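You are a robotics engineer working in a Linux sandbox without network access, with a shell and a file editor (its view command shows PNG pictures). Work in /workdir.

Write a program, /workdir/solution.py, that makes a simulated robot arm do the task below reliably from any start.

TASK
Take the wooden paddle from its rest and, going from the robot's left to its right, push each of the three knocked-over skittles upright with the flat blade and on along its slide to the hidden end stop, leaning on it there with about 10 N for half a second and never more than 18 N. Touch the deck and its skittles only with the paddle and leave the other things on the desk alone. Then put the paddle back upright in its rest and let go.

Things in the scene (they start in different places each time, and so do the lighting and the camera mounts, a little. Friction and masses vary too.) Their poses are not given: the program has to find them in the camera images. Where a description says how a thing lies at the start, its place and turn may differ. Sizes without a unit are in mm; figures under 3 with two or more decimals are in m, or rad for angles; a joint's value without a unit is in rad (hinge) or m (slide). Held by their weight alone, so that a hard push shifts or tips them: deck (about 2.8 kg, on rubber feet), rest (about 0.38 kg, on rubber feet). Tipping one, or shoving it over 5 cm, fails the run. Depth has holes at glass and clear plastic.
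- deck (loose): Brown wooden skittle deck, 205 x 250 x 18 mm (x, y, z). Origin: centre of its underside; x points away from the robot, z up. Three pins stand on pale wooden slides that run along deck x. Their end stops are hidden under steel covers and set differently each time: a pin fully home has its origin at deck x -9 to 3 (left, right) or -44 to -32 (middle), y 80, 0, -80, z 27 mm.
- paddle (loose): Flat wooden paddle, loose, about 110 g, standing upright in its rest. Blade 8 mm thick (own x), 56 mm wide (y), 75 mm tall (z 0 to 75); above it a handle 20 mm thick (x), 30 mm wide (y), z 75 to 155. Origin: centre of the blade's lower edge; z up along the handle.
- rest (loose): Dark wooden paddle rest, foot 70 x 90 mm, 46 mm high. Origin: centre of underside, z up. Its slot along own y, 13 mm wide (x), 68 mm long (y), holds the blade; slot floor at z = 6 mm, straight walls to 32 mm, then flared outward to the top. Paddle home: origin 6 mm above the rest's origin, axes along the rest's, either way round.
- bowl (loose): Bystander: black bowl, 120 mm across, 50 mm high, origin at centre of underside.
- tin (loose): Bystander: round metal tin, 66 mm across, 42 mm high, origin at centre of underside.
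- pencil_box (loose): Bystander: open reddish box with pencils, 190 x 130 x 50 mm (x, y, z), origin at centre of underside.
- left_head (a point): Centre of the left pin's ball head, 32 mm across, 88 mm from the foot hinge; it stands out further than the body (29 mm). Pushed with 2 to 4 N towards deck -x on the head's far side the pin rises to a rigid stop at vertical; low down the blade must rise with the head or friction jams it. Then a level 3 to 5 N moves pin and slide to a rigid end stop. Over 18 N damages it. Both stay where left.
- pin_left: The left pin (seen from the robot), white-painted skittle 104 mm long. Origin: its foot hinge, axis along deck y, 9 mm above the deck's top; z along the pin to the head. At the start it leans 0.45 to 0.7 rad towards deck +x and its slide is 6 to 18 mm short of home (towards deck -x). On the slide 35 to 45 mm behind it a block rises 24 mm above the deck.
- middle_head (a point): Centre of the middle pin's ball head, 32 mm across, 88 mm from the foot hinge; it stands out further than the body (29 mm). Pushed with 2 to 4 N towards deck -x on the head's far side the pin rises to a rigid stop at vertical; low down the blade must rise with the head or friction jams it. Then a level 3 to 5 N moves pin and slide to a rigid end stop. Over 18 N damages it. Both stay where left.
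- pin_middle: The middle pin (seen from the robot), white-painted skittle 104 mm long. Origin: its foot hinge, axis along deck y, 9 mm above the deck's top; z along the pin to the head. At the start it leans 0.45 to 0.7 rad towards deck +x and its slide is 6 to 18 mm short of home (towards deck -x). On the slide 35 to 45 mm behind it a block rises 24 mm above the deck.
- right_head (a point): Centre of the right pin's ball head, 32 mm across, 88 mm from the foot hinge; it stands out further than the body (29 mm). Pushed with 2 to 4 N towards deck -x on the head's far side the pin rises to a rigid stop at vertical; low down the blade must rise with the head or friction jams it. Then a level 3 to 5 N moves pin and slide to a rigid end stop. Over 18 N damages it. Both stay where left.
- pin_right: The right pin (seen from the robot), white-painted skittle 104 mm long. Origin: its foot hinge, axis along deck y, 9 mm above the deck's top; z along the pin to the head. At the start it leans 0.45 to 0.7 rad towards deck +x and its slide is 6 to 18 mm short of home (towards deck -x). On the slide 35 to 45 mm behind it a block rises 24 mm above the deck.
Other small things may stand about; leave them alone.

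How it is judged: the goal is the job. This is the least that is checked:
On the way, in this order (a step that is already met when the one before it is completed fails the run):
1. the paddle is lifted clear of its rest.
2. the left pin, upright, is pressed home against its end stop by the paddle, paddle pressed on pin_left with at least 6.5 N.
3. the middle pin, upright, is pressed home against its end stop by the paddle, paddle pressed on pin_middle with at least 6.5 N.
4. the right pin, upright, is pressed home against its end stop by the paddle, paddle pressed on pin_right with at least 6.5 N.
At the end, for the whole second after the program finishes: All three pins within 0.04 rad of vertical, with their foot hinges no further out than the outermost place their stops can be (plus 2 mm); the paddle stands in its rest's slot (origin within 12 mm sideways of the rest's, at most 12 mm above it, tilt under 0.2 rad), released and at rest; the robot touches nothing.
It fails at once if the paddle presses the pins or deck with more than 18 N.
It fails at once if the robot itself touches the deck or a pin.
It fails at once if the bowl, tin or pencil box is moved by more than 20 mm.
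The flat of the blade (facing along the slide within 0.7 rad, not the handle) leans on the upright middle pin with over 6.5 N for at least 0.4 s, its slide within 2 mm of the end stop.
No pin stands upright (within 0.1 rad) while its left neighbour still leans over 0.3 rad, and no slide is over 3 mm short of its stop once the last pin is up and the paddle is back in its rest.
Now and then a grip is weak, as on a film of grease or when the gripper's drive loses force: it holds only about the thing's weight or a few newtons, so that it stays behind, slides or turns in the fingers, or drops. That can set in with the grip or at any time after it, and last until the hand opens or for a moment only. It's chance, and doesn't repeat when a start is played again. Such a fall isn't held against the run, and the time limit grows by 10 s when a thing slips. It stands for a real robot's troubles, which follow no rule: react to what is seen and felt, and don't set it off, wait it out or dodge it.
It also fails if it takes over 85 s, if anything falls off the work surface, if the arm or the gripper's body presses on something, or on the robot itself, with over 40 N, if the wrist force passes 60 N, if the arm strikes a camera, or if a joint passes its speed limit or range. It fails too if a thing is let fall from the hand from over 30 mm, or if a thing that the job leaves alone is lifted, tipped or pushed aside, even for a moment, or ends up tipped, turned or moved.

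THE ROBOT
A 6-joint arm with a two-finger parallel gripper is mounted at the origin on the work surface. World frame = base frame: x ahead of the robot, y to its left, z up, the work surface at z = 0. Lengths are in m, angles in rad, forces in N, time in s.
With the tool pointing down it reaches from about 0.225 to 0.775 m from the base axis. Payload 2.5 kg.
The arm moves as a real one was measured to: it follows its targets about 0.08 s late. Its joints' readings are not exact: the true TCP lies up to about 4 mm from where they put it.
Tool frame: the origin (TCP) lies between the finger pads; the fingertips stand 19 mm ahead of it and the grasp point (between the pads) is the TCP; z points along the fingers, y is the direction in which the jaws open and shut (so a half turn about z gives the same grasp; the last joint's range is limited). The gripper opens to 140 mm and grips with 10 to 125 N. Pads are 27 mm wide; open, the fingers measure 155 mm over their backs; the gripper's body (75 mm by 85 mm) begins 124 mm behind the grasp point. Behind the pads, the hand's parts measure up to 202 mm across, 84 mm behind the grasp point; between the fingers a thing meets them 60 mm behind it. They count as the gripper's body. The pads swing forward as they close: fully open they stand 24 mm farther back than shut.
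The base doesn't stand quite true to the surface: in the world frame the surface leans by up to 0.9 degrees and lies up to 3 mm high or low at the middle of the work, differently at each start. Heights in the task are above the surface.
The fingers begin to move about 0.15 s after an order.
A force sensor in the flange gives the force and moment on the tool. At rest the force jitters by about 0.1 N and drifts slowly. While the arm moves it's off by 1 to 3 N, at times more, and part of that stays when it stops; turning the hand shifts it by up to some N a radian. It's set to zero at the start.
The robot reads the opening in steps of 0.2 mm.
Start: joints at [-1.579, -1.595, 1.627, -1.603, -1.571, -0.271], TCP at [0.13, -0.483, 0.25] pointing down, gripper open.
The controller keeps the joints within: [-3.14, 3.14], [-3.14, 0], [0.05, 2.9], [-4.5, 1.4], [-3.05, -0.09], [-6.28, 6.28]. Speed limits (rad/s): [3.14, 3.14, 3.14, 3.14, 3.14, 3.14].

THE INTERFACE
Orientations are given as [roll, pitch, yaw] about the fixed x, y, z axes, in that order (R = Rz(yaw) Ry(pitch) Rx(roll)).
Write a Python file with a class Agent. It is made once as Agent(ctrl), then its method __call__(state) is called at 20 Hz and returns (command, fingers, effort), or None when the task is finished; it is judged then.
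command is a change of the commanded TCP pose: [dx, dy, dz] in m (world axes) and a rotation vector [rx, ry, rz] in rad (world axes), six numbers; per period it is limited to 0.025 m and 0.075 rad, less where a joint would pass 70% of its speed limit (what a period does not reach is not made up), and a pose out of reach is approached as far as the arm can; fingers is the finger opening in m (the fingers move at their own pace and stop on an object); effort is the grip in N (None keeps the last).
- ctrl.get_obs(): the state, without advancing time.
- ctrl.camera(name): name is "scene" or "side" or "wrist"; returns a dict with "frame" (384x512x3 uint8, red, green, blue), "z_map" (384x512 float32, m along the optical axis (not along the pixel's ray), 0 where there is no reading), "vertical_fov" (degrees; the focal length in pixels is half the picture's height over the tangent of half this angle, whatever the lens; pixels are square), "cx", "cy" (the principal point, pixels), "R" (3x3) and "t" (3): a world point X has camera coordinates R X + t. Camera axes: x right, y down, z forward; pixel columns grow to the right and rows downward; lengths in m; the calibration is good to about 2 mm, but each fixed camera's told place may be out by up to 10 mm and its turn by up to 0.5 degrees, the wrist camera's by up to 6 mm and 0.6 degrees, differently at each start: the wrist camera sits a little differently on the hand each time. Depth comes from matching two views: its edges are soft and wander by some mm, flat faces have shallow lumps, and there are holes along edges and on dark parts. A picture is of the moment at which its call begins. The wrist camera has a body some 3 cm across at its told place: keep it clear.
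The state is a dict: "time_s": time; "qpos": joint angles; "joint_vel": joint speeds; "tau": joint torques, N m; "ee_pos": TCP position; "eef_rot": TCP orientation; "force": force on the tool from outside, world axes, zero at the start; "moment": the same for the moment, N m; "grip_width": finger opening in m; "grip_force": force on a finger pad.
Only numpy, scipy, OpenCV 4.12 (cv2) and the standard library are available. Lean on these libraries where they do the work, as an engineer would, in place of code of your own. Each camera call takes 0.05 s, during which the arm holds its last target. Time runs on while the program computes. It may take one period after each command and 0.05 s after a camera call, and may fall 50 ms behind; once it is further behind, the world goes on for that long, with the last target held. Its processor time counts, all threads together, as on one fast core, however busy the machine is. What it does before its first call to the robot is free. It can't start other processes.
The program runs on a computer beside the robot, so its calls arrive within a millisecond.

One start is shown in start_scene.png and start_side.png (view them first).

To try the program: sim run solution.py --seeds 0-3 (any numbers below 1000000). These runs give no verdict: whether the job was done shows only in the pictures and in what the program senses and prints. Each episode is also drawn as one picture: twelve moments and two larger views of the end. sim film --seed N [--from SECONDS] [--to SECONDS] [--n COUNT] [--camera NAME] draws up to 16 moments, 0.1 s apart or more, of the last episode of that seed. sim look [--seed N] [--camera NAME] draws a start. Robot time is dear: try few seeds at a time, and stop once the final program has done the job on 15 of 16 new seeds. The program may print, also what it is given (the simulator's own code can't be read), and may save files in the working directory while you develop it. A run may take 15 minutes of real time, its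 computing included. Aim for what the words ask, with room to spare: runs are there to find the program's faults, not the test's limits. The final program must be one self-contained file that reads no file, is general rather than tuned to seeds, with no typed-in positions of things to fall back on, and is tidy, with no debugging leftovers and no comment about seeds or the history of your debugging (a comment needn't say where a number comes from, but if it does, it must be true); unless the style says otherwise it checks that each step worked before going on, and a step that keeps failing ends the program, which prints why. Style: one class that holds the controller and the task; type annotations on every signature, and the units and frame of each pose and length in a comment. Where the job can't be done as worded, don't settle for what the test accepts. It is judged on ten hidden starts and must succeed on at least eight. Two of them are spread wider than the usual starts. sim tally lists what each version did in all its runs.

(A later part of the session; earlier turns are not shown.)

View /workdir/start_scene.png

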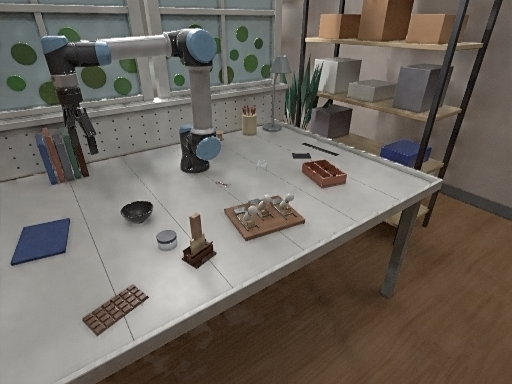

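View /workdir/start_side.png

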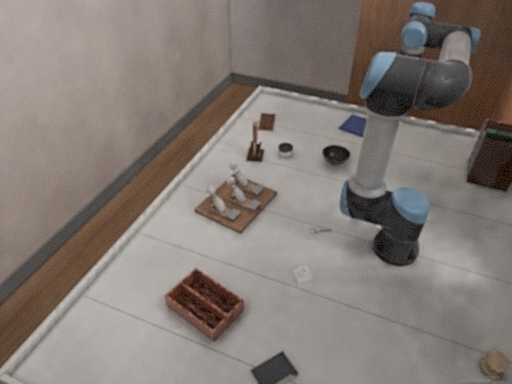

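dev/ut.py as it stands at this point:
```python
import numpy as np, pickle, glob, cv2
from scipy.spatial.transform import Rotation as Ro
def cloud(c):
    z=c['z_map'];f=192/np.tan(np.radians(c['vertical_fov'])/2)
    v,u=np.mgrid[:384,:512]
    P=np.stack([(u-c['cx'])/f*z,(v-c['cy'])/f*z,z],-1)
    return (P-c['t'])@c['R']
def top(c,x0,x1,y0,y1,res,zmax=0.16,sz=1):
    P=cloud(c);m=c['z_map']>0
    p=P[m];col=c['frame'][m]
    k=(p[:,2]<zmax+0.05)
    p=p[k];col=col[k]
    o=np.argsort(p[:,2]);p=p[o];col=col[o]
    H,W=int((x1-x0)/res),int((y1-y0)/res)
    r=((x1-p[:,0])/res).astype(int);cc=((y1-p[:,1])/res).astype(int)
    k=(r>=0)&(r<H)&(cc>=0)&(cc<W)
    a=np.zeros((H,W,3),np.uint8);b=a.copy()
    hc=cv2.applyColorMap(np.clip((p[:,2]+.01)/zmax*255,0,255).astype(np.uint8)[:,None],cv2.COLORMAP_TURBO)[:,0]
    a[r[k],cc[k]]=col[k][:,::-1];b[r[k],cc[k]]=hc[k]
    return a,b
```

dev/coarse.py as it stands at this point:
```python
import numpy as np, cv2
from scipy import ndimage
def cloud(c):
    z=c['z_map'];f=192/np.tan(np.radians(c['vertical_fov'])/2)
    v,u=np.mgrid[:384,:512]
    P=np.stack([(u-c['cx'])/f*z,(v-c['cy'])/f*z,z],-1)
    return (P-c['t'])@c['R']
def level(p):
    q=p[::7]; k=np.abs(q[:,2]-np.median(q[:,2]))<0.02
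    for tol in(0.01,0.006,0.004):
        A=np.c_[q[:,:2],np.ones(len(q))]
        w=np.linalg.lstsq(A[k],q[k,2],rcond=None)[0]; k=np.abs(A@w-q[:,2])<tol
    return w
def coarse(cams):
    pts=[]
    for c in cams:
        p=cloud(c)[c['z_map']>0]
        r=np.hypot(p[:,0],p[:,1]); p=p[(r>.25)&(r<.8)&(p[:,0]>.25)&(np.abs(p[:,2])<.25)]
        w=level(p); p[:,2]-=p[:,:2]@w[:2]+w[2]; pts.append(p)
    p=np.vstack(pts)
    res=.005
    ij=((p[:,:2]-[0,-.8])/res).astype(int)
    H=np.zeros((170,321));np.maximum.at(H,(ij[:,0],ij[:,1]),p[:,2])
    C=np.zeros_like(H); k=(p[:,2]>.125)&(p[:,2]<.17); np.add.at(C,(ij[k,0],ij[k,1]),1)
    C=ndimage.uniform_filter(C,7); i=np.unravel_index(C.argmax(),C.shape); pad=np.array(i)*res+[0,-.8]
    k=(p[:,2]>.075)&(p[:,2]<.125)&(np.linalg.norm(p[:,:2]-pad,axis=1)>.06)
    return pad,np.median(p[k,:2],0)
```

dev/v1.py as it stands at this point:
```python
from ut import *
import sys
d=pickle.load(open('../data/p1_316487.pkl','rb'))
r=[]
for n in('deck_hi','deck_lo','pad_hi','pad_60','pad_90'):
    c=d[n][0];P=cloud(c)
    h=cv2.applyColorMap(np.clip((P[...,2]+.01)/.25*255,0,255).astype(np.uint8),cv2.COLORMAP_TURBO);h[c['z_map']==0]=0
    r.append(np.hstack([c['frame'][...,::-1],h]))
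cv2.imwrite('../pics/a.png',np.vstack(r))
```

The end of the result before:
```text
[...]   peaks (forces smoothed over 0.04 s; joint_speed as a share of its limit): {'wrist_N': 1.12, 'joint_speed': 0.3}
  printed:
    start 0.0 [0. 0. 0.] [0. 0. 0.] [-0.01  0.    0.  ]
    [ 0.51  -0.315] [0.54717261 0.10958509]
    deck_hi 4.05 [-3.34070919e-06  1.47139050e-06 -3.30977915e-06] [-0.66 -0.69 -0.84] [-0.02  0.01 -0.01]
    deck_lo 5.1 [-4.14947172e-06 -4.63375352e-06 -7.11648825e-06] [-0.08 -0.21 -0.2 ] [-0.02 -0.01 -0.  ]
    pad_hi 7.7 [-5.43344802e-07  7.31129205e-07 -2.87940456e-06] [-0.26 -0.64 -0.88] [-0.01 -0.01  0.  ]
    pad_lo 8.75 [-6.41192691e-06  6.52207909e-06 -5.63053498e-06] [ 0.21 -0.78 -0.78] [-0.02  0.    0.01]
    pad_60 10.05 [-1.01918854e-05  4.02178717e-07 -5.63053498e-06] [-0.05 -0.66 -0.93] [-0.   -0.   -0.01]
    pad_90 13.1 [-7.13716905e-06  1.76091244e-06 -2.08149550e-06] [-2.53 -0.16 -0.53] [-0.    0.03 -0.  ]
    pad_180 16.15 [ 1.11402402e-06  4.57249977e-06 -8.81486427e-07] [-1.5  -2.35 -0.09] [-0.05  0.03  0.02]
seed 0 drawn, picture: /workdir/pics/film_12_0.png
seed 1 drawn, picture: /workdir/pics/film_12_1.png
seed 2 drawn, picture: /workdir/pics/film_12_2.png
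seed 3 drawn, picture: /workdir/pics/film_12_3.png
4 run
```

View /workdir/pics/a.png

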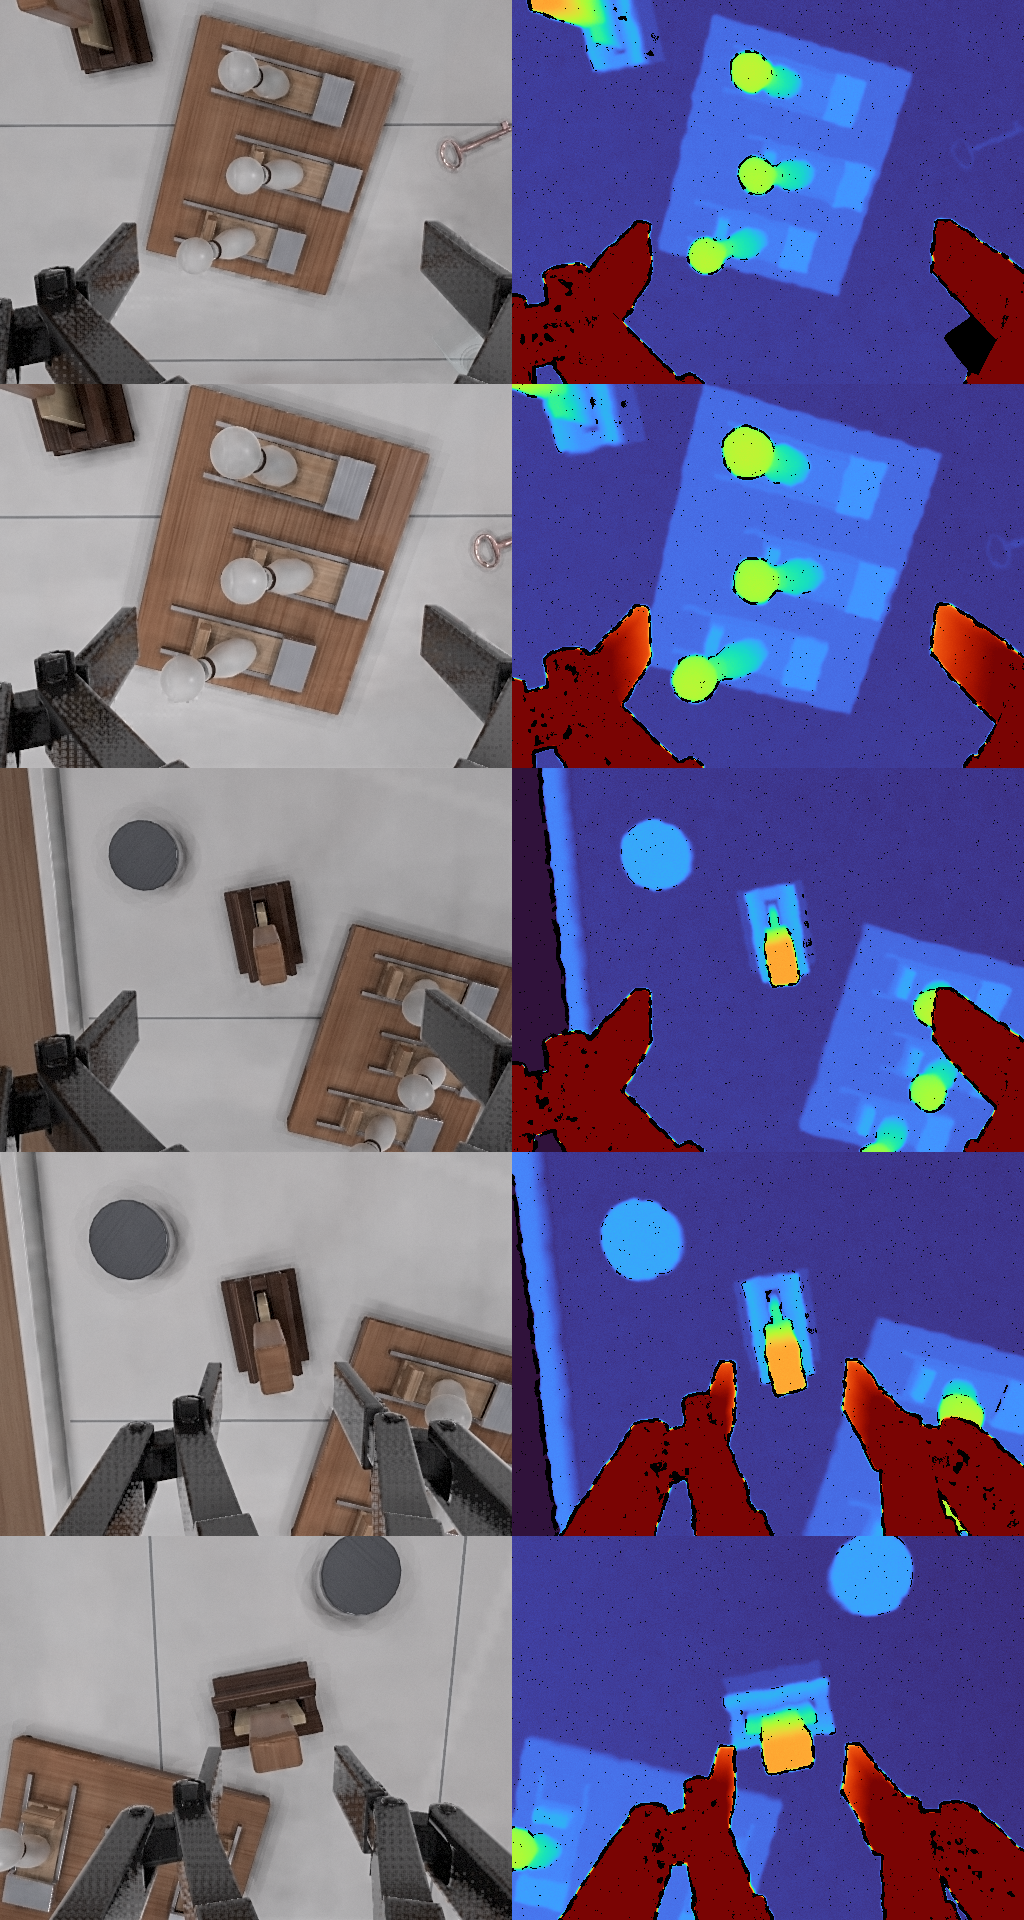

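```bash
cd /workdir/dev; python3 -c "import matplotlib" ; cat >> ut.py <<'E'
def plot(series,fn,W=1400,H=220):
    ims=[]
    for name,t,Y in series:
        Y=np.asarray(Y,float).reshape(len(t),-1);t=np.asarray(t);im=np.full((H,W,3),255,np.uint8)
        lo,hi=Y.min(),Y.max()+1e-9
        X=lambda a:(60+(a-t[0])/(t[-1]-t[0])*(W-70)); F=lambda y:(H-15-(y-lo)/(hi-lo)*(H-30))
        for v in np.linspace(lo,hi,5):
            cv2.line(im,(60,int(F(v))),(W,int(F(v))),(225,)*3);cv2.putText(im,'%.3g'%v,(0,int(F(v))),0,.4,(0,0,0))
        for a in np.arange(np.ceil(t[0]),t[-1],max(1,int((t[-1]-t[0])/25))):
            cv2.line(im,(int(X(a)),0),(int(X(a)),H),(225,)*3);cv2.putText(im,'%d'%a,(int(X(a)),H-2),0,.4,(0,0,0))
        for j in range(Y.shape[1]):
            cv2.polylines(im,[np.c_[X(t),F(Y[:,j])].astype(np.int32)],False,[(0,0,220),(0,160,0),(220,0,0),(0,0,0),(200,0,200),(0,180,180)][j],1,cv2.LINE_AA)
        cv2.putText(im,name,(70,14),0,.5,(0,0,0));ims.append(im)
    cv2.imwrite(fn,np.vstack(ims))
E
cat > v2.py <<'E'
from ut import *
from coarse import level
from scipy.optimize import least_squares
np.set_printoptions(precision=1,suppress=True,linewidth=150)
S=[]
for f in sorted(glob.glob('../data/p1_*')):
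    d=pickle.load(open(f,'rb'));L=d['log'];t=[s['time_s'] for s in L]
    S+=[('F',t,[s['force'] for s in L]),('M',t,[s['moment'] for s in L])]
    print(f)
    for n in('start','deck_hi','deck_lo','pad_hi','pad_lo','pad_60','pad_90','pad_180'):
        c,st=d[n];P=cloud(c)[c['z_map']>0];R=Ro.from_euler('xyz',st['eef_rot']).as_matrix()
        T=(P-st['ee_pos'])@R
        w=level(P[P[:,2]<.03]); o=''
        for sg in(1,-1):
            k=(np.abs(T[:,0])<.03)&(T[:,2]>-.04)&(T[:,2]<.03)&(np.abs(sg*T[:,1]-st['grip_width']/2)<.015)
            q=T[k];zt=np.percentile(q[:,2],99); qq=q[(q[:,2]<zt-.004)&(q[:,2]>zt-.025)]
            o+=f' | tip {zt*1e3:.1f} x {np.percentile(qq[:,0],[2,98])*1e3} y {np.percentile(qq[:,1]*sg,[10,30,50])*1e3-st["grip_width"]*500}'
        print(n,w*1e3,'z@',round((w@np.r_[st['ee_pos'][:2],1])*1e3,1),o)
        if n[:3]=='pad':
            k=(np.linalg.norm(P[:,:2]-st['ee_pos'][:2],axis=1)<.035)&(P[:,2]>.14)&(P[:,2]<.175); q=P[k];zt=np.percentile(q[:,2],70);q=q[q[:,2]>zt-.003]
            r=cv2.minAreaRect((q[:,:2]*1e3).astype(np.float32));print('      top',round(zt*1e3,1),np.array(r[0]),np.array(r[1]),round(r[2],1))
    print(R.T@(-c['R'].T@c['t']-st['ee_pos'])*1e3, Ro.from_matrix(R.T@c['R'].T).as_euler('xyz',True))
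plot(S,'../pics/a.png')
E
python3 v2.py
```

View /workdir/pics/a.png

```text
../data/p1_307144.pkl
start [12.2 10.8 -5. ] z@ -8.7  | tip 11.7 x [-18.5  13.6] y [-0.   0.5  1.2] | tip 8.7 x [-16.2  13.7] y [-0.1  0.3  1. ]
deck_hi [16.6 -0.1 -8.9] z@ -0.3  | tip 5.7 x [-19.3  13.8] y [-0.1  0.2  0.5] | tip 10.4 x [-19.   13.5] y [-0.1  0.6  1.4]
deck_lo [16.7 -0.3 -8.7] z@ -0.1  | tip 3.2 x [-17.6  13.6] y [-0.4  0.1  0.4] | tip 18.4 x [-25.2  11.3] y [2.7 3.3 3.7]
pad_hi [12.7  3.4 -7.4] z@ -2.0  | tip 10.8 x [-23.8  13.4] y [0.2 0.7 1.2] | tip 12.5 x [-27.3  12.8] y [0.8 1.3 3.1]
      top 159.6 [ 509.2 -315. ] [28.1 18.6] 75.7
pad_lo [12.6  3.5 -7.2] z@ -1.8  | tip 14.4 x [-20.8  12.5] y [0.7 1.7 3.3] | tip 17.4 x [-27.1  11.7] y [1.8 2.4 3.1]
      top 159.8 [ 508.7 -315.2] [29.4 18.6] 72.8
pad_60 [12.5  3.6 -7.1] z@ -1.8  | tip 18.1 x [-18.3  13.9] y [-0.6 -0.1  0.1] | tip 21.8 x [-25.   13.3] y [0.8 1.1 2. ]
      top 159.8 [ 520.3 -316.8] [29.9 45.6] 82.6
pad_90 [ 4.7  6.  -2.3] z@ -1.8  | tip 21.0 x [-17.5  13.7] y [-0.6 -0.1  0.3] | tip 22.4 x [-21.5  13.2] y [0.8 1.5 2.3]
      top 159.8 [ 508.8 -314. ] [67.2 18.8] 75.6
pad_180 [ 2.5 -1.5 -3.6] z@ -1.8  | tip 20.0 x [-17.5  13.5] y [-0.9 -0.4  0. ] | tip 23.8 x [-27.1  13.2] y [0.8 1.4 2.5]
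      top 159.9 [ 510.2 -313.8] [29.7 68.7] 84.6
[  74.3  -11.9 -205.5] [-12.8  -0.   90.1]
../data/p1_309283.pkl
start [-7.7 11.7 -2.6] z@ -9.3  | tip 7.4 x [-20.6   9. ] y [0.8 1.1 1.4] | tip 14.5 x [-23.7   9.8] y [-0.9 -0.2  0.9]
deck_hi [-4.4  2.9  0.6] z@ -1.7  | tip 5.2 x [-19.7   9.3] y [0.8 1.1 1.4] | tip 13.8 x [-23.1   9.6] y [-0.8 -0.4  0.5]
deck_lo [-4.4  3.1  0.8] z@ -1.5  | tip 5.0 x [-20.8   9.1] y [0.9 1.2 1.4] | tip 15.5 x [-26.4   9.5] y [-0.5  0.2  1.4]
pad_hi [-6.7  5.4  0. ] z@ -4.3  | tip 11.8 x [-24.    8.7] y [1.  1.4 1.7] | tip 13.1 x [-23.8   9.7] y [-1.2 -0.6  0.4]
      top 157.3 [ 533.9 -134.8] [27.7 18.6] 69.8
pad_lo [-6.8  5.2  0.2] z@ -4.2  | tip 10.0 x [-21.8   9.2] y [0.9 1.3 1.7] | tip 18.8 x [-28.3   8.6] y [0.2 1.4 2.1]
      top 157.5 [ 534.5 -134.5] [28.3 19.5] 67.3
pad_60 [-7.   5.2  0.3] z@ -4.2  | tip 22.4 x [-23.5   9.3] y [1.2 1.4 1.8] | tip 24.8 x [-25.5   9.4] y [-0.9 -0.5  0.6]
      top 157.5 [ 545.5 -131.7] [66.7 31.6] 14.5
pad_90 [-2.1  2.  -2.7] z@ -4.1  | tip 24.6 x [-20.1   9.3] y [1.1 1.4 1.9] | tip 24.0 x [-15.1   9.7] y [-0.8 -0.3  0.8]
      top 157.4 [ 535.  -124.6] [57.7 22.5] 79.3
pad_180 [ 1.1  5.7 -4. ] z@ -4.1  | tip 22.9 x [-19.3   9. ] y [1.  1.4 1.7] | tip 24.3 x [-22.4   9.4] y [-0.5 -0.1  0.8]
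      top 157.3 [ 527.1 -139.1] [27.9 38.7] 77.5
[  74.3  -11.9 -205.5] [-12.8  -0.   90.1]
../data/p1_316487.pkl
start [ 0.8 14.8  7. ] z@ -0.1  | tip 5.1 x [-18.4  10.7] y [1.1 1.5 1.7] | tip 13.4 x [-26.5  10.1] y [-0.8  0.3  1.6]
deck_hi [4.1 3.3 2.1] z@ 4.2  | tip 5.8 x [-19.6  10.5] y [1.  1.5 1.8] | tip 20.9 x [-27.6   6.4] y [1.1 1.9 2.8]
deck_lo [4.  2.9 2.2] z@ 4.2  | tip 8.3 x [-21.4  10.4] y [1.2 1.5 1.8] | tip 15.8 x [-27.6   8.1] y [0.1 0.9 2. ]
pad_hi [3.5 4.5 1.7] z@ 3.4  | tip 8.9 x [-23.8  10.3] y [1.3 1.8 2.2] | tip 13.6 x [-28.    9.4] y [-0.6  0.3  1.5]
      top 164.7 [ 630.  -103.1] [17.9 28.7] 11.3
pad_lo [3.5 4.6 1.6] z@ 3.4  | tip 10.1 x [-21.2  10.6] y [1.4 1.8 2.2] | tip 14.8 x [-23.3   9. ] y [-0.1  0.5  1.7]
      top 164.6 [ 629.8 -103.6] [18.  28.8] 12.0
pad_60 [3.6 4.9 1.6] z@ 3.4  | tip 21.0 x [-19.1  10.8] y [0.8 1.4 1.8] | tip 22.7 x [-23.6  10.3] y [-1.2 -0.8  0.4]
      top 164.6 [ 629.8 -103.7] [65.  28.7] 13.5
pad_90 [-6.9 11.8  8.9] z@ 3.3  | tip 20.7 x [-23.8  10.4] y [0.7 1.5 2. ] | tip 24.2 x [-23.3  10.2] y [-1.2 -0.5  0.7]
      top 164.5 [626.6 -96.1] [20.3 48.5] 6.4
pad_180 [-13.7   1.4  12.2] z@ 3.4  | tip 19.4 x [-19.4  11.3] y [0.9 1.2 1.6] | tip 22.5 x [-27.6  10.2] y [-1.1 -0.5  0.6]
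      top 164.5 [ 631.7 -107.8] [64.5 27.9] 16.6
[  74.3  -11.9 -205.5] [-12.8  -0.   90.1]
../data/p1_327747.pkl
start [-16.8   4.5  10.4] z@ 6.0  | tip 13.1 x [-25.2  10.7] y [-4.1 -3.4 -2.1] | tip 11.5 x [-24.3  10.9] y [3.8 4.4 5.3]
deck_hi [-11.9  -5.    7.9] z@ 0.1  | tip 16.8 x [-27.    9.9] y [-2.7 -1.5 -0.6] | tip 4.7 x [-24.4  11.2] y [3.5 4.  4.3]
deck_lo [-11.9  -5.4   7.9] z@ -0.1  | tip 9.7 x [-22.4  11. ] y [-4.5 -4.  -3.7] | tip 11.3 x [-21.6  10.9] y [3.8 4.2 5.2]
pad_hi [-17.2  -2.1   9.3] z@ 2.0  | tip 13.3 x [-22.2  10.5] y [-4.3 -3.3 -1.8] | tip 14.7 x [-21.4  10.2] y [4.6 5.4 6.7]
      top 162.9 [ 477.1 -350. ] [28.3 17.9] 89.7
pad_lo [-17.   -1.6   9.2] z@ 1.8  | tip 14.6 x [-27.3  10.1] y [-3.7 -2.7 -1.6] | tip 8.8 x [-21.7  10.7] y [3.6 4.2 4.6]
      top 162.6 [ 478.  -350.3] [28.4 17.9] 84.7
pad_60 [-17.   -1.6   9.3] z@ 1.9  | tip 22.4 x [-22.5  11.9] y [-4.5 -4.  -3.5] | tip 22.5 x [-24.7  11.8] y [4.6 5.  5.5]
      top 162.7 [ 461.5 -348.5] [28.8 51. ] 85.8
pad_90 [-21.7  -0.5  11.7] z@ 1.7  | tip 21.1 x [-20.9  12. ] y [-4.9 -4.2 -3.6] | tip 20.3 x [-24.2  11.7] y [4.3 4.8 5.3]
      top 162.7 [ 470.4 -359.7] [54.9 24. ] 78.4
pad_180 [-22.7  -6.1  10.2] z@ 1.7  | tip 22.7 x [-20.9  12. ] y [-4.5 -4.2 -3.8] | tip 23.0 x [-25.9  11.8] y [4.4 4.8 5.4]
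      top 162.7 [ 479.2 -354.1] [27.9 41.9] 81.6
[  74.3  -11.9 -205.5] [-12.8  -0.   90.1]
Traceback (most recent call last):
  File "<string>", line 1, in <module>
    import matplotlib
ModuleNotFoundError: No module named 'matplotlib'
```

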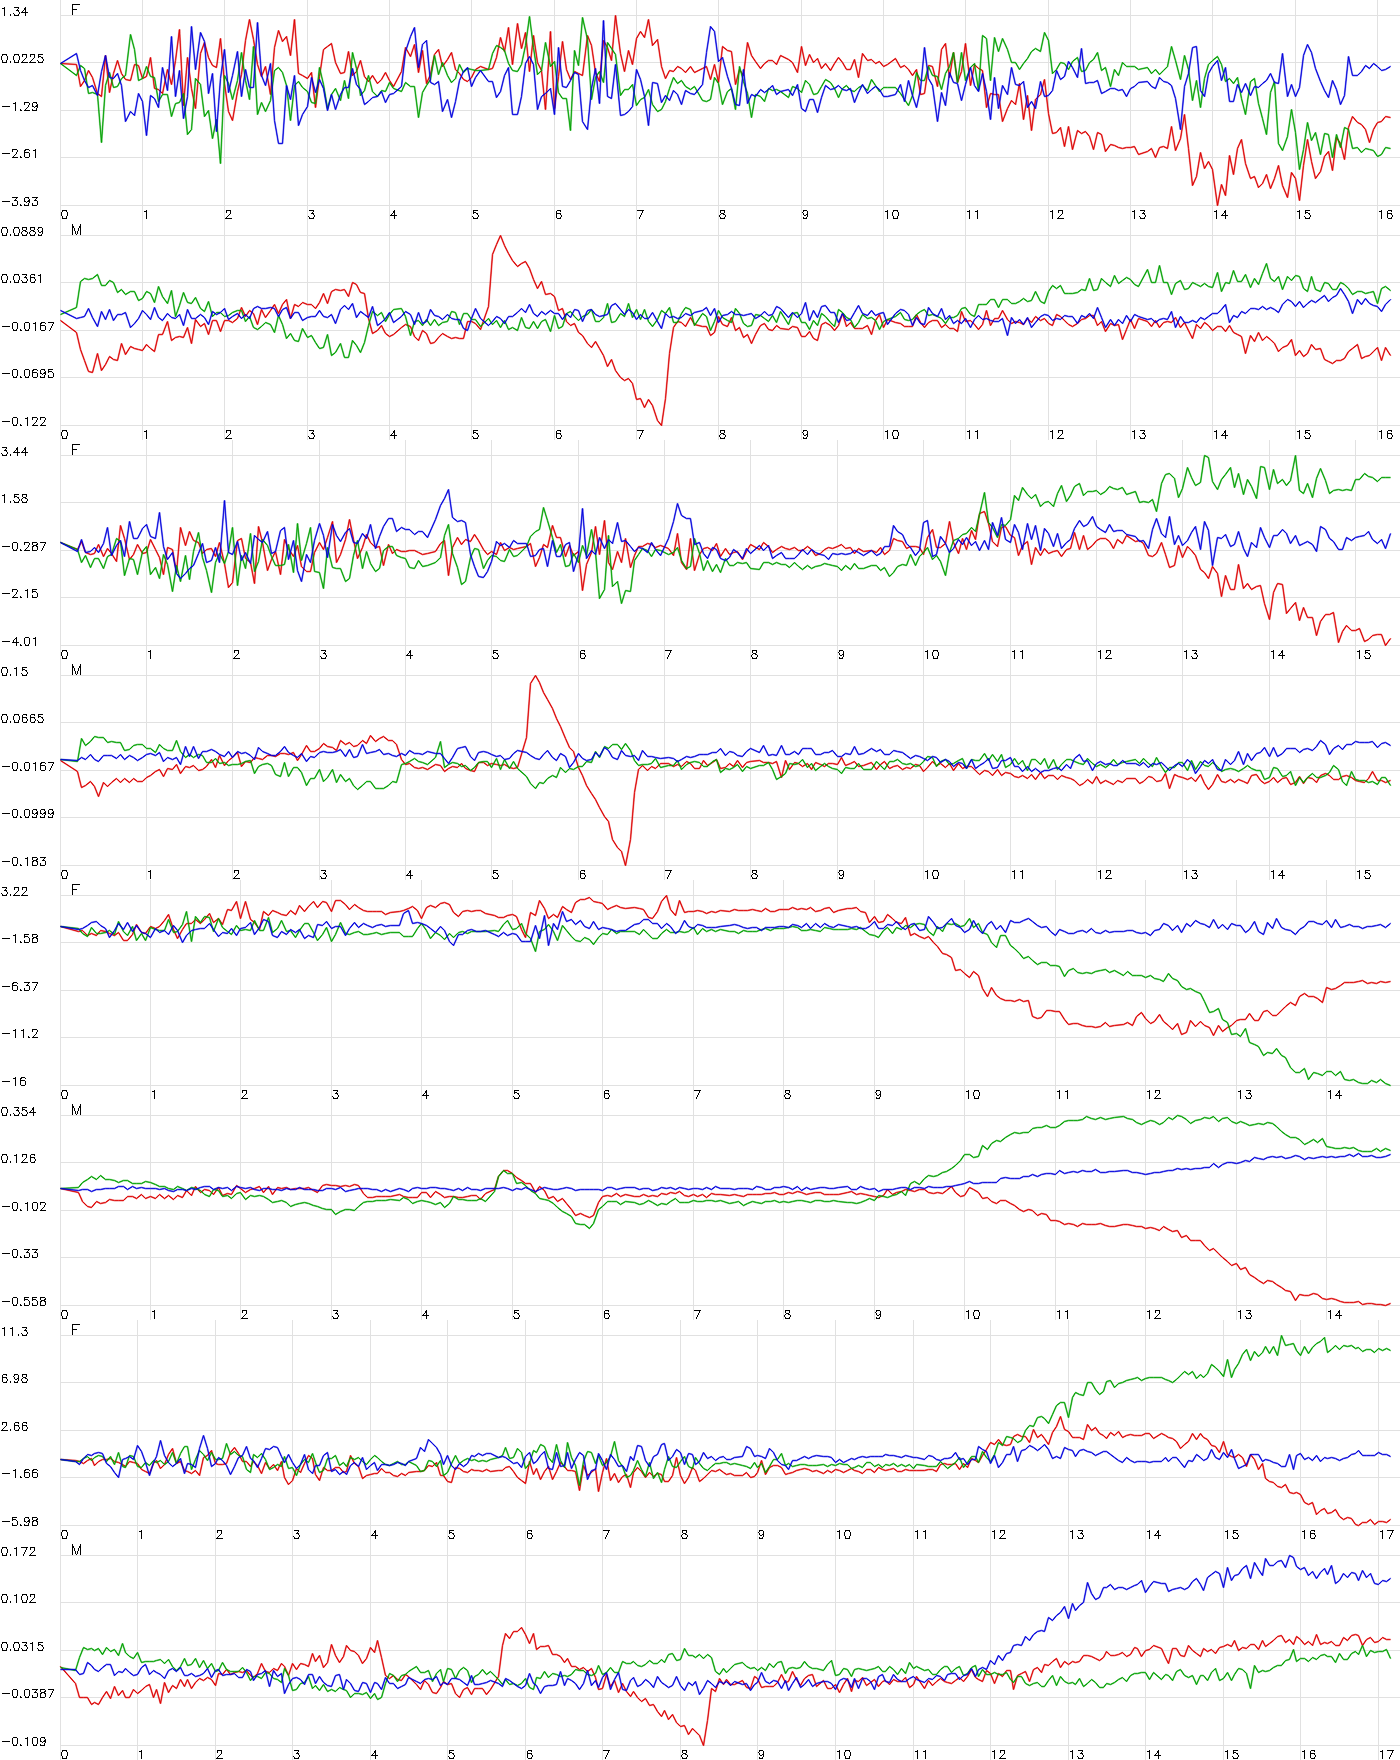

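```bash
cd /workdir/dev; cat >> ut.py <<'E'
def scat(pts,col,a,b,ra,rb,s=3000):
    W,H=int((ra[1]-ra[0])*s),int((rb[1]-rb[0])*s);im=np.full((H,W,3),255,np.uint8)
    for v in np.arange(np.ceil(ra[0]*100)/100,ra[1],.01): cv2.line(im,(int((v-ra[0])*s),0),(int((v-ra[0])*s),H),(255,220,200) if abs(v)>1e-6 else (255,0,0))
    for v in np.arange(np.ceil(rb[0]*100)/100,rb[1],.01): cv2.line(im,(0,int((rb[1]-v)*s)),(W,int((rb[1]-v)*s)),(255,220,200) if abs(v)>1e-6 else (255,0,0))
    u=((pts[:,a]-ra[0])*s).astype(int);v=((rb[1]-pts[:,b])*s).astype(int);k=(u>=0)&(u<W-1)&(v>=0)&(v<H-1)
    for du in(0,1):
      for dv in(0,1): im[v[k]+dv,u[k]+du]=col[k]
    return im
E
cat > v3.py <<'E'
from ut import *
from coarse import level
d=pickle.load(open('../data/p1_316487.pkl','rb'))
rows=[]
for n,o in(('pad_hi',[.630,-.1031]),('pad_90',[.6266,-.1])):
    c,st=d[n];m=c['z_map']>0;P=cloud(c)[m];col=(c['frame'][m][:,::-1]*.8).astype(np.uint8)
    w=level(P[P[:,2]<.03]);P[:,2]-=P[:,:2]@w[:2]+w[2];P[:,:2]-=o
    P=P@Ro.from_euler('z',12,degrees=True).as_matrix()
    k=(np.abs(P[:,0])<.05)&(np.abs(P[:,1])<.06)&(P[:,2]<.18)
    hc=cv2.applyColorMap(np.clip(P[:,2]/.06*255,0,255).astype(np.uint8)[:,None],cv2.COLORMAP_TURBO)[:,0]
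    rows.append(np.hstack([scat(P[k],col[k],0,2,(-.06,.06),(-.01,.18)),scat(P[k],col[k],1,2,(-.06,.06),(-.01,.18)),scat(P[k],hc[k],0,1,(-.06,.06),(-.1,.09))[:570]][:3]))
c,st=d['pad_60'];m=c['z_map']>0;P=cloud(c)[m];col=(c['frame'][m][:,::-1]*.8).astype(np.uint8)
T=(P-st['ee_pos'])@Ro.from_euler('xyz',st['eef_rot']).as_matrix();k=T[:,2]<.03
rows.append(np.hstack([scat(T[k],col[k],1,2,(-.12,.12),(-.13,.06)),scat(T[k],col[k],0,2,(-.06,.06),(-.13,.06))]))
cv2.imwrite('../pics/a.png',np.vstack(rows))
# kinematics
from scipy.optimize import least_squares
L=d['log'][::10]
def fk(q,p):
    T=np.eye(4)
    for qi,a,dd,al in zip(q,[0,p[1],p[2],0,0,0],[p[0],0,0,p[3],p[4],p[5]],[np.pi/2,0,0,np.pi/2,-np.pi/2,0]):
        c,s,ca,sa=np.cos(qi),np.sin(qi),np.cos(al),np.sin(al)
        T=T@np.array([[c,-s*ca,s*sa,a*c],[s,c*ca,-c*sa,a*s],[0,sa,ca,dd],[0,0,0,1]])
    return np.diag([-1,-1,1,1])@T
p=[.1625,-.425,-.3922,.1333,.0997,.0996]
for s in L[::8]:
    T=fk(s['qpos'],p);R=Ro.from_euler('xyz',s['eef_rot']).as_matrix();print(s['qpos'].round(2),(T[:3,:3].T@(s['ee_pos']-T[:3,3])).round(4),Ro.from_matrix(T[:3,:3].T@R).as_rotvec().round(3))
E
python3 v3.py
```

View /workdir/pics/a.png

```text
[-1.58 -1.59  1.63 -1.6  -1.57 -0.27] [-0.0006 -0.0003  0.2248] [-0.     0.    -1.571]
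[-0.21 -1.64  1.81 -1.74 -1.57  1.36] [-2.000e-04  7.000e-04  2.247e-01] [ 0.    -0.    -1.571]
[-0.38 -1.25  1.35 -1.68 -1.57  1.19] [-0.0004  0.0006  0.2247] [ 0.    -0.    -1.571]
[-0.38 -1.25  1.35 -1.68 -1.57 -0.64] [-0.0005 -0.0005  0.2247] [ 0.    -0.    -1.571]
```

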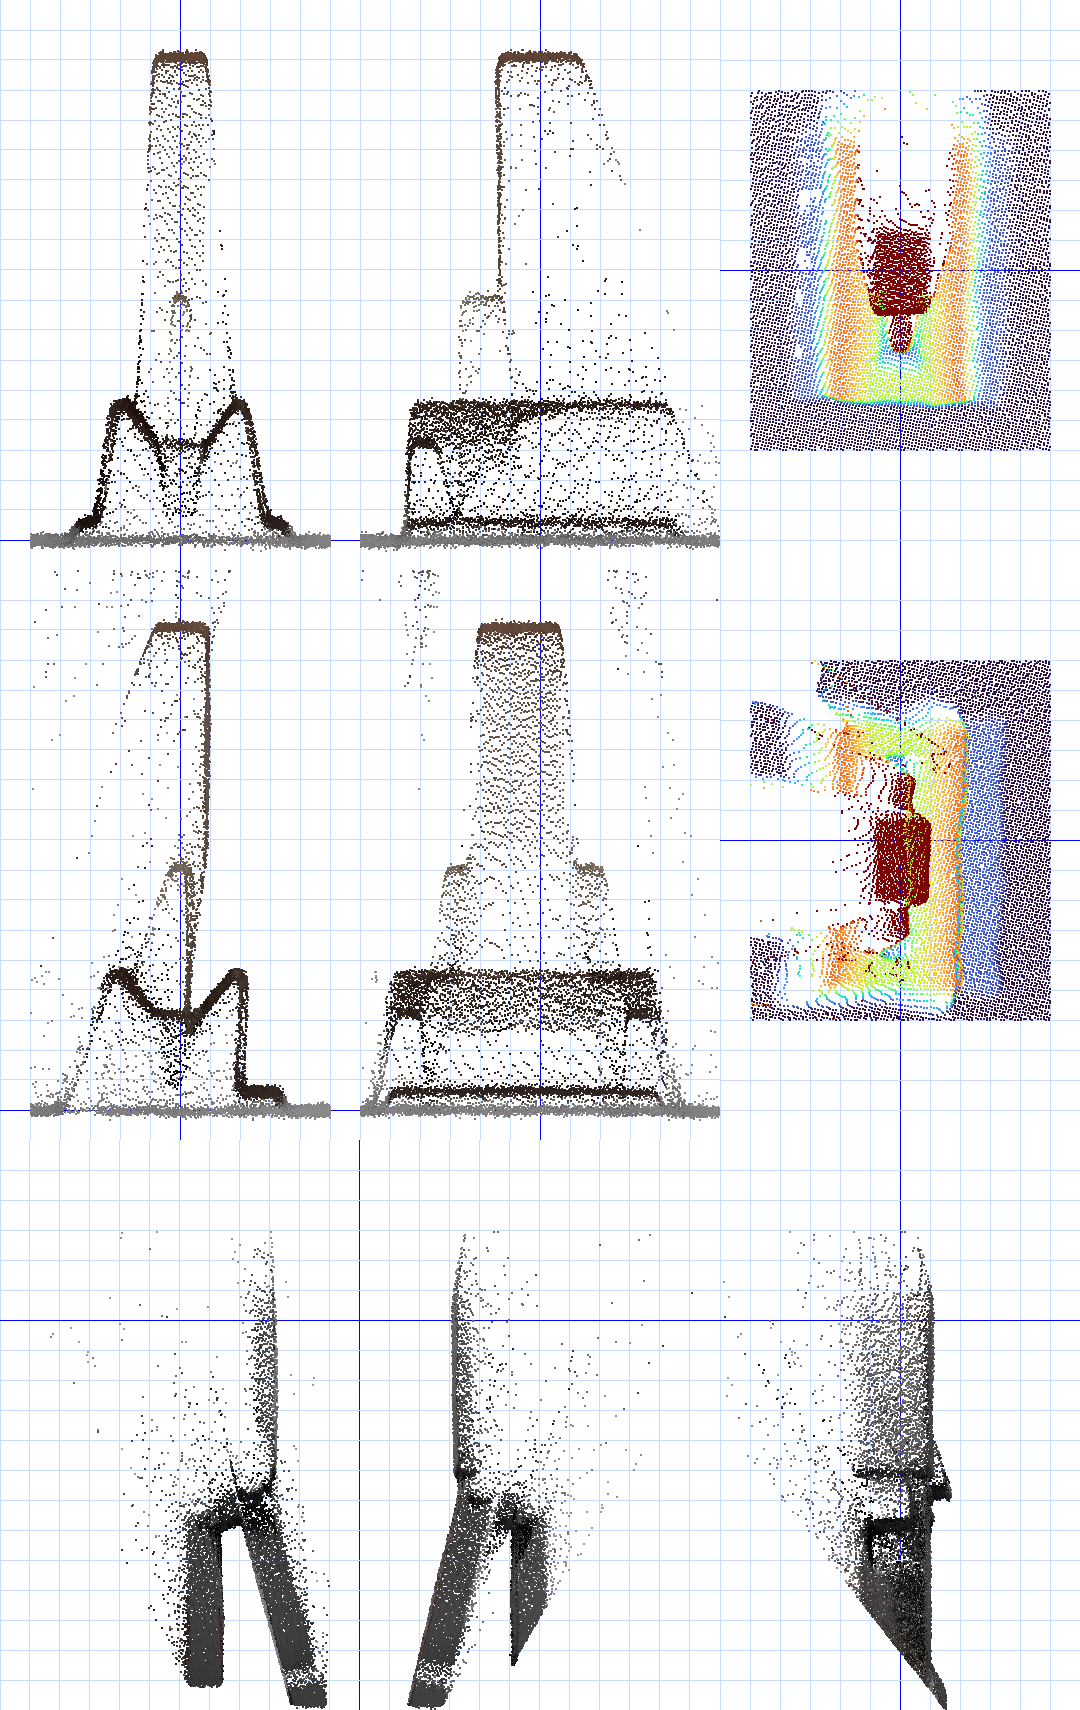

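```bash
cd /workdir/dev; cat > v4.py <<'E'
from ut import *
from coarse import level
np.set_printoptions(precision=1,suppress=True,linewidth=150)
def clean(c,s=.02):
    z=c['z_map'];k=np.ones((3,3),np.uint8)
    zz=np.where(z>0,z,9).astype(np.float32)
    return (z>0)&(cv2.dilate(z,k)-cv2.erode(zz,k)<s*z)
ims=[]
for f in sorted(glob.glob('../data/s0_*')):
    d=pickle.load(open(f,'rb'));c=d['wrist'];st=d['st'];m=clean(c)
    T=(cloud(c)[m]-st['ee_pos'])@Ro.from_euler('xyz',st['eef_rot']).as_matrix()
    o=[]
    for sg in(1,-1):
        q=T[(np.abs(T[:,0])<.025)&(T[:,2]>-.05)&(T[:,2]<.01)&(np.abs(sg*T[:,1]-.07)<.02)]
        xe=np.percentile(q[:,0],97); face=q[(q[:,0]<xe-.005)&(q[:,0]>xe-.02)]
        o+=[xe*1e3,np.median(face[:,1])*1e3,np.percentile(q[:,2],99.5)*1e3]
    print(f,np.array(o),round((o[1]+o[4])/2,1))
    k=(T[:,2]<.03)&(T[:,1]>0);col=(c['frame'][m]*.7).astype(np.uint8)
    ims.append(np.vstack([scat(T[k],col[k],1,2,(.05,.11),(-.1,.02)),scat(T[k],col[k],0,2,(-.03,.03),(-.1,.02))]))
cv2.imwrite('../pics/a.png',np.hstack(ims))
for f in sorted(glob.glob('../data/p1_*')):
    d=pickle.load(open(f,'rb'));print(f)
    for n in('pad_hi','pad_60','pad_90','pad_180'):
        c,st=d[n];P=cloud(c)[clean(c)]
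        T=(P-st['ee_pos'])@Ro.from_euler('xyz',st['eef_rot']).as_matrix();P=P[T[:,2]>.028]
        k=(np.linalg.norm(P[:,:2]-st['ee_pos'][:2],axis=1)<.04)&(P[:,2]>.14); q=P[k];zt=np.percentile(q[:,2],70);q=q[q[:,2]>zt-.003]
        r=cv2.minAreaRect((q[:,:2]*1e3).astype(np.float32));print(n,'      top',round(zt*1e3,1),np.array(r[0]),np.array(r[1]),round(r[2],1))
E
python3 v4.py
```

View /workdir/pics/a.png

```text
../data/s0_1038_316487.pkl [ 10.7  71.6 -11.9  10.5 -68.5 -14.8] 1.6
../data/s0_1040_327747.pkl [ 11.5  65.9 -12.2  11.2 -73.8 -13.7] -3.9
../data/s0_1041_309283.pkl [  9.   71.2 -10.2   9.8 -68.8 -13. ] 1.2
../data/s0_1044_307144.pkl [ 13.7  70.2 -12.4  13.9 -70.1 -16. ] 0.1
../data/s0_1547_312792.pkl [ 15.3  70.4  -6.4  14.5 -70.   -9.1] 0.2
../data/s0_1550_318059.pkl [ 17.5  71.6  -8.7  18.1 -68.6 -10.2] 1.5
../data/s0_1553_322631.pkl [ 13.4  71.9 -14.6  12.9 -68.2 -17.4] 1.8
../data/s0_1556_319116.pkl [ 13.6  68.3 -12.9  13.1 -71.4 -15.2] -1.6
../data/p1_307144.pkl
pad_hi       top 159.9 [ 509.3 -315.7] [26.8 17.2] 75.5
pad_60       top 160.0 [ 509.  -316.6] [28.2 17.8] 70.3
pad_90       top 160.0 [ 509.6 -313.7] [26.5 17.4] 75.6
pad_180       top 160.1 [ 507.8 -312.1] [27.5 16.9] 73.4
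../data/p1_309283.pkl
pad_hi       top 157.6 [ 534.3 -135.7] [26.3 17.3] 69.8
pad_60       top 157.7 [ 534.2 -135. ] [27.8 17.9] 69.5
pad_90       top 157.6 [ 532.5 -138.2] [27.2 18.2] 68.2
pad_180       top 157.5 [ 536.4 -140.3] [26.9 17.2] 71.7
../data/p1_316487.pkl
pad_hi       top 164.9 [ 629.9 -103.7] [16.8 27.3] 13.8
pad_60       top 164.8 [ 629.7 -103.9] [16.9 27.2] 11.3
pad_90       top 164.7 [ 628.5 -106.7] [17.9 26. ] 10.5
pad_180       top 164.7 [ 631.2 -107.5] [16.5 27.1] 11.6
../data/p1_327747.pkl
pad_hi       top 163.2 [ 477.2 -350.5] [27.4 16.4] 89.8
pad_60       top 163.0 [ 477.9 -350.3] [27.4 16.8] 85.5
pad_90       top 162.9 [ 472.3 -346.4] [26.3 17.5] 88.1
pad_180       top 163.0 [ 468.6 -352. ] [27.5 17.7] 85.9
```

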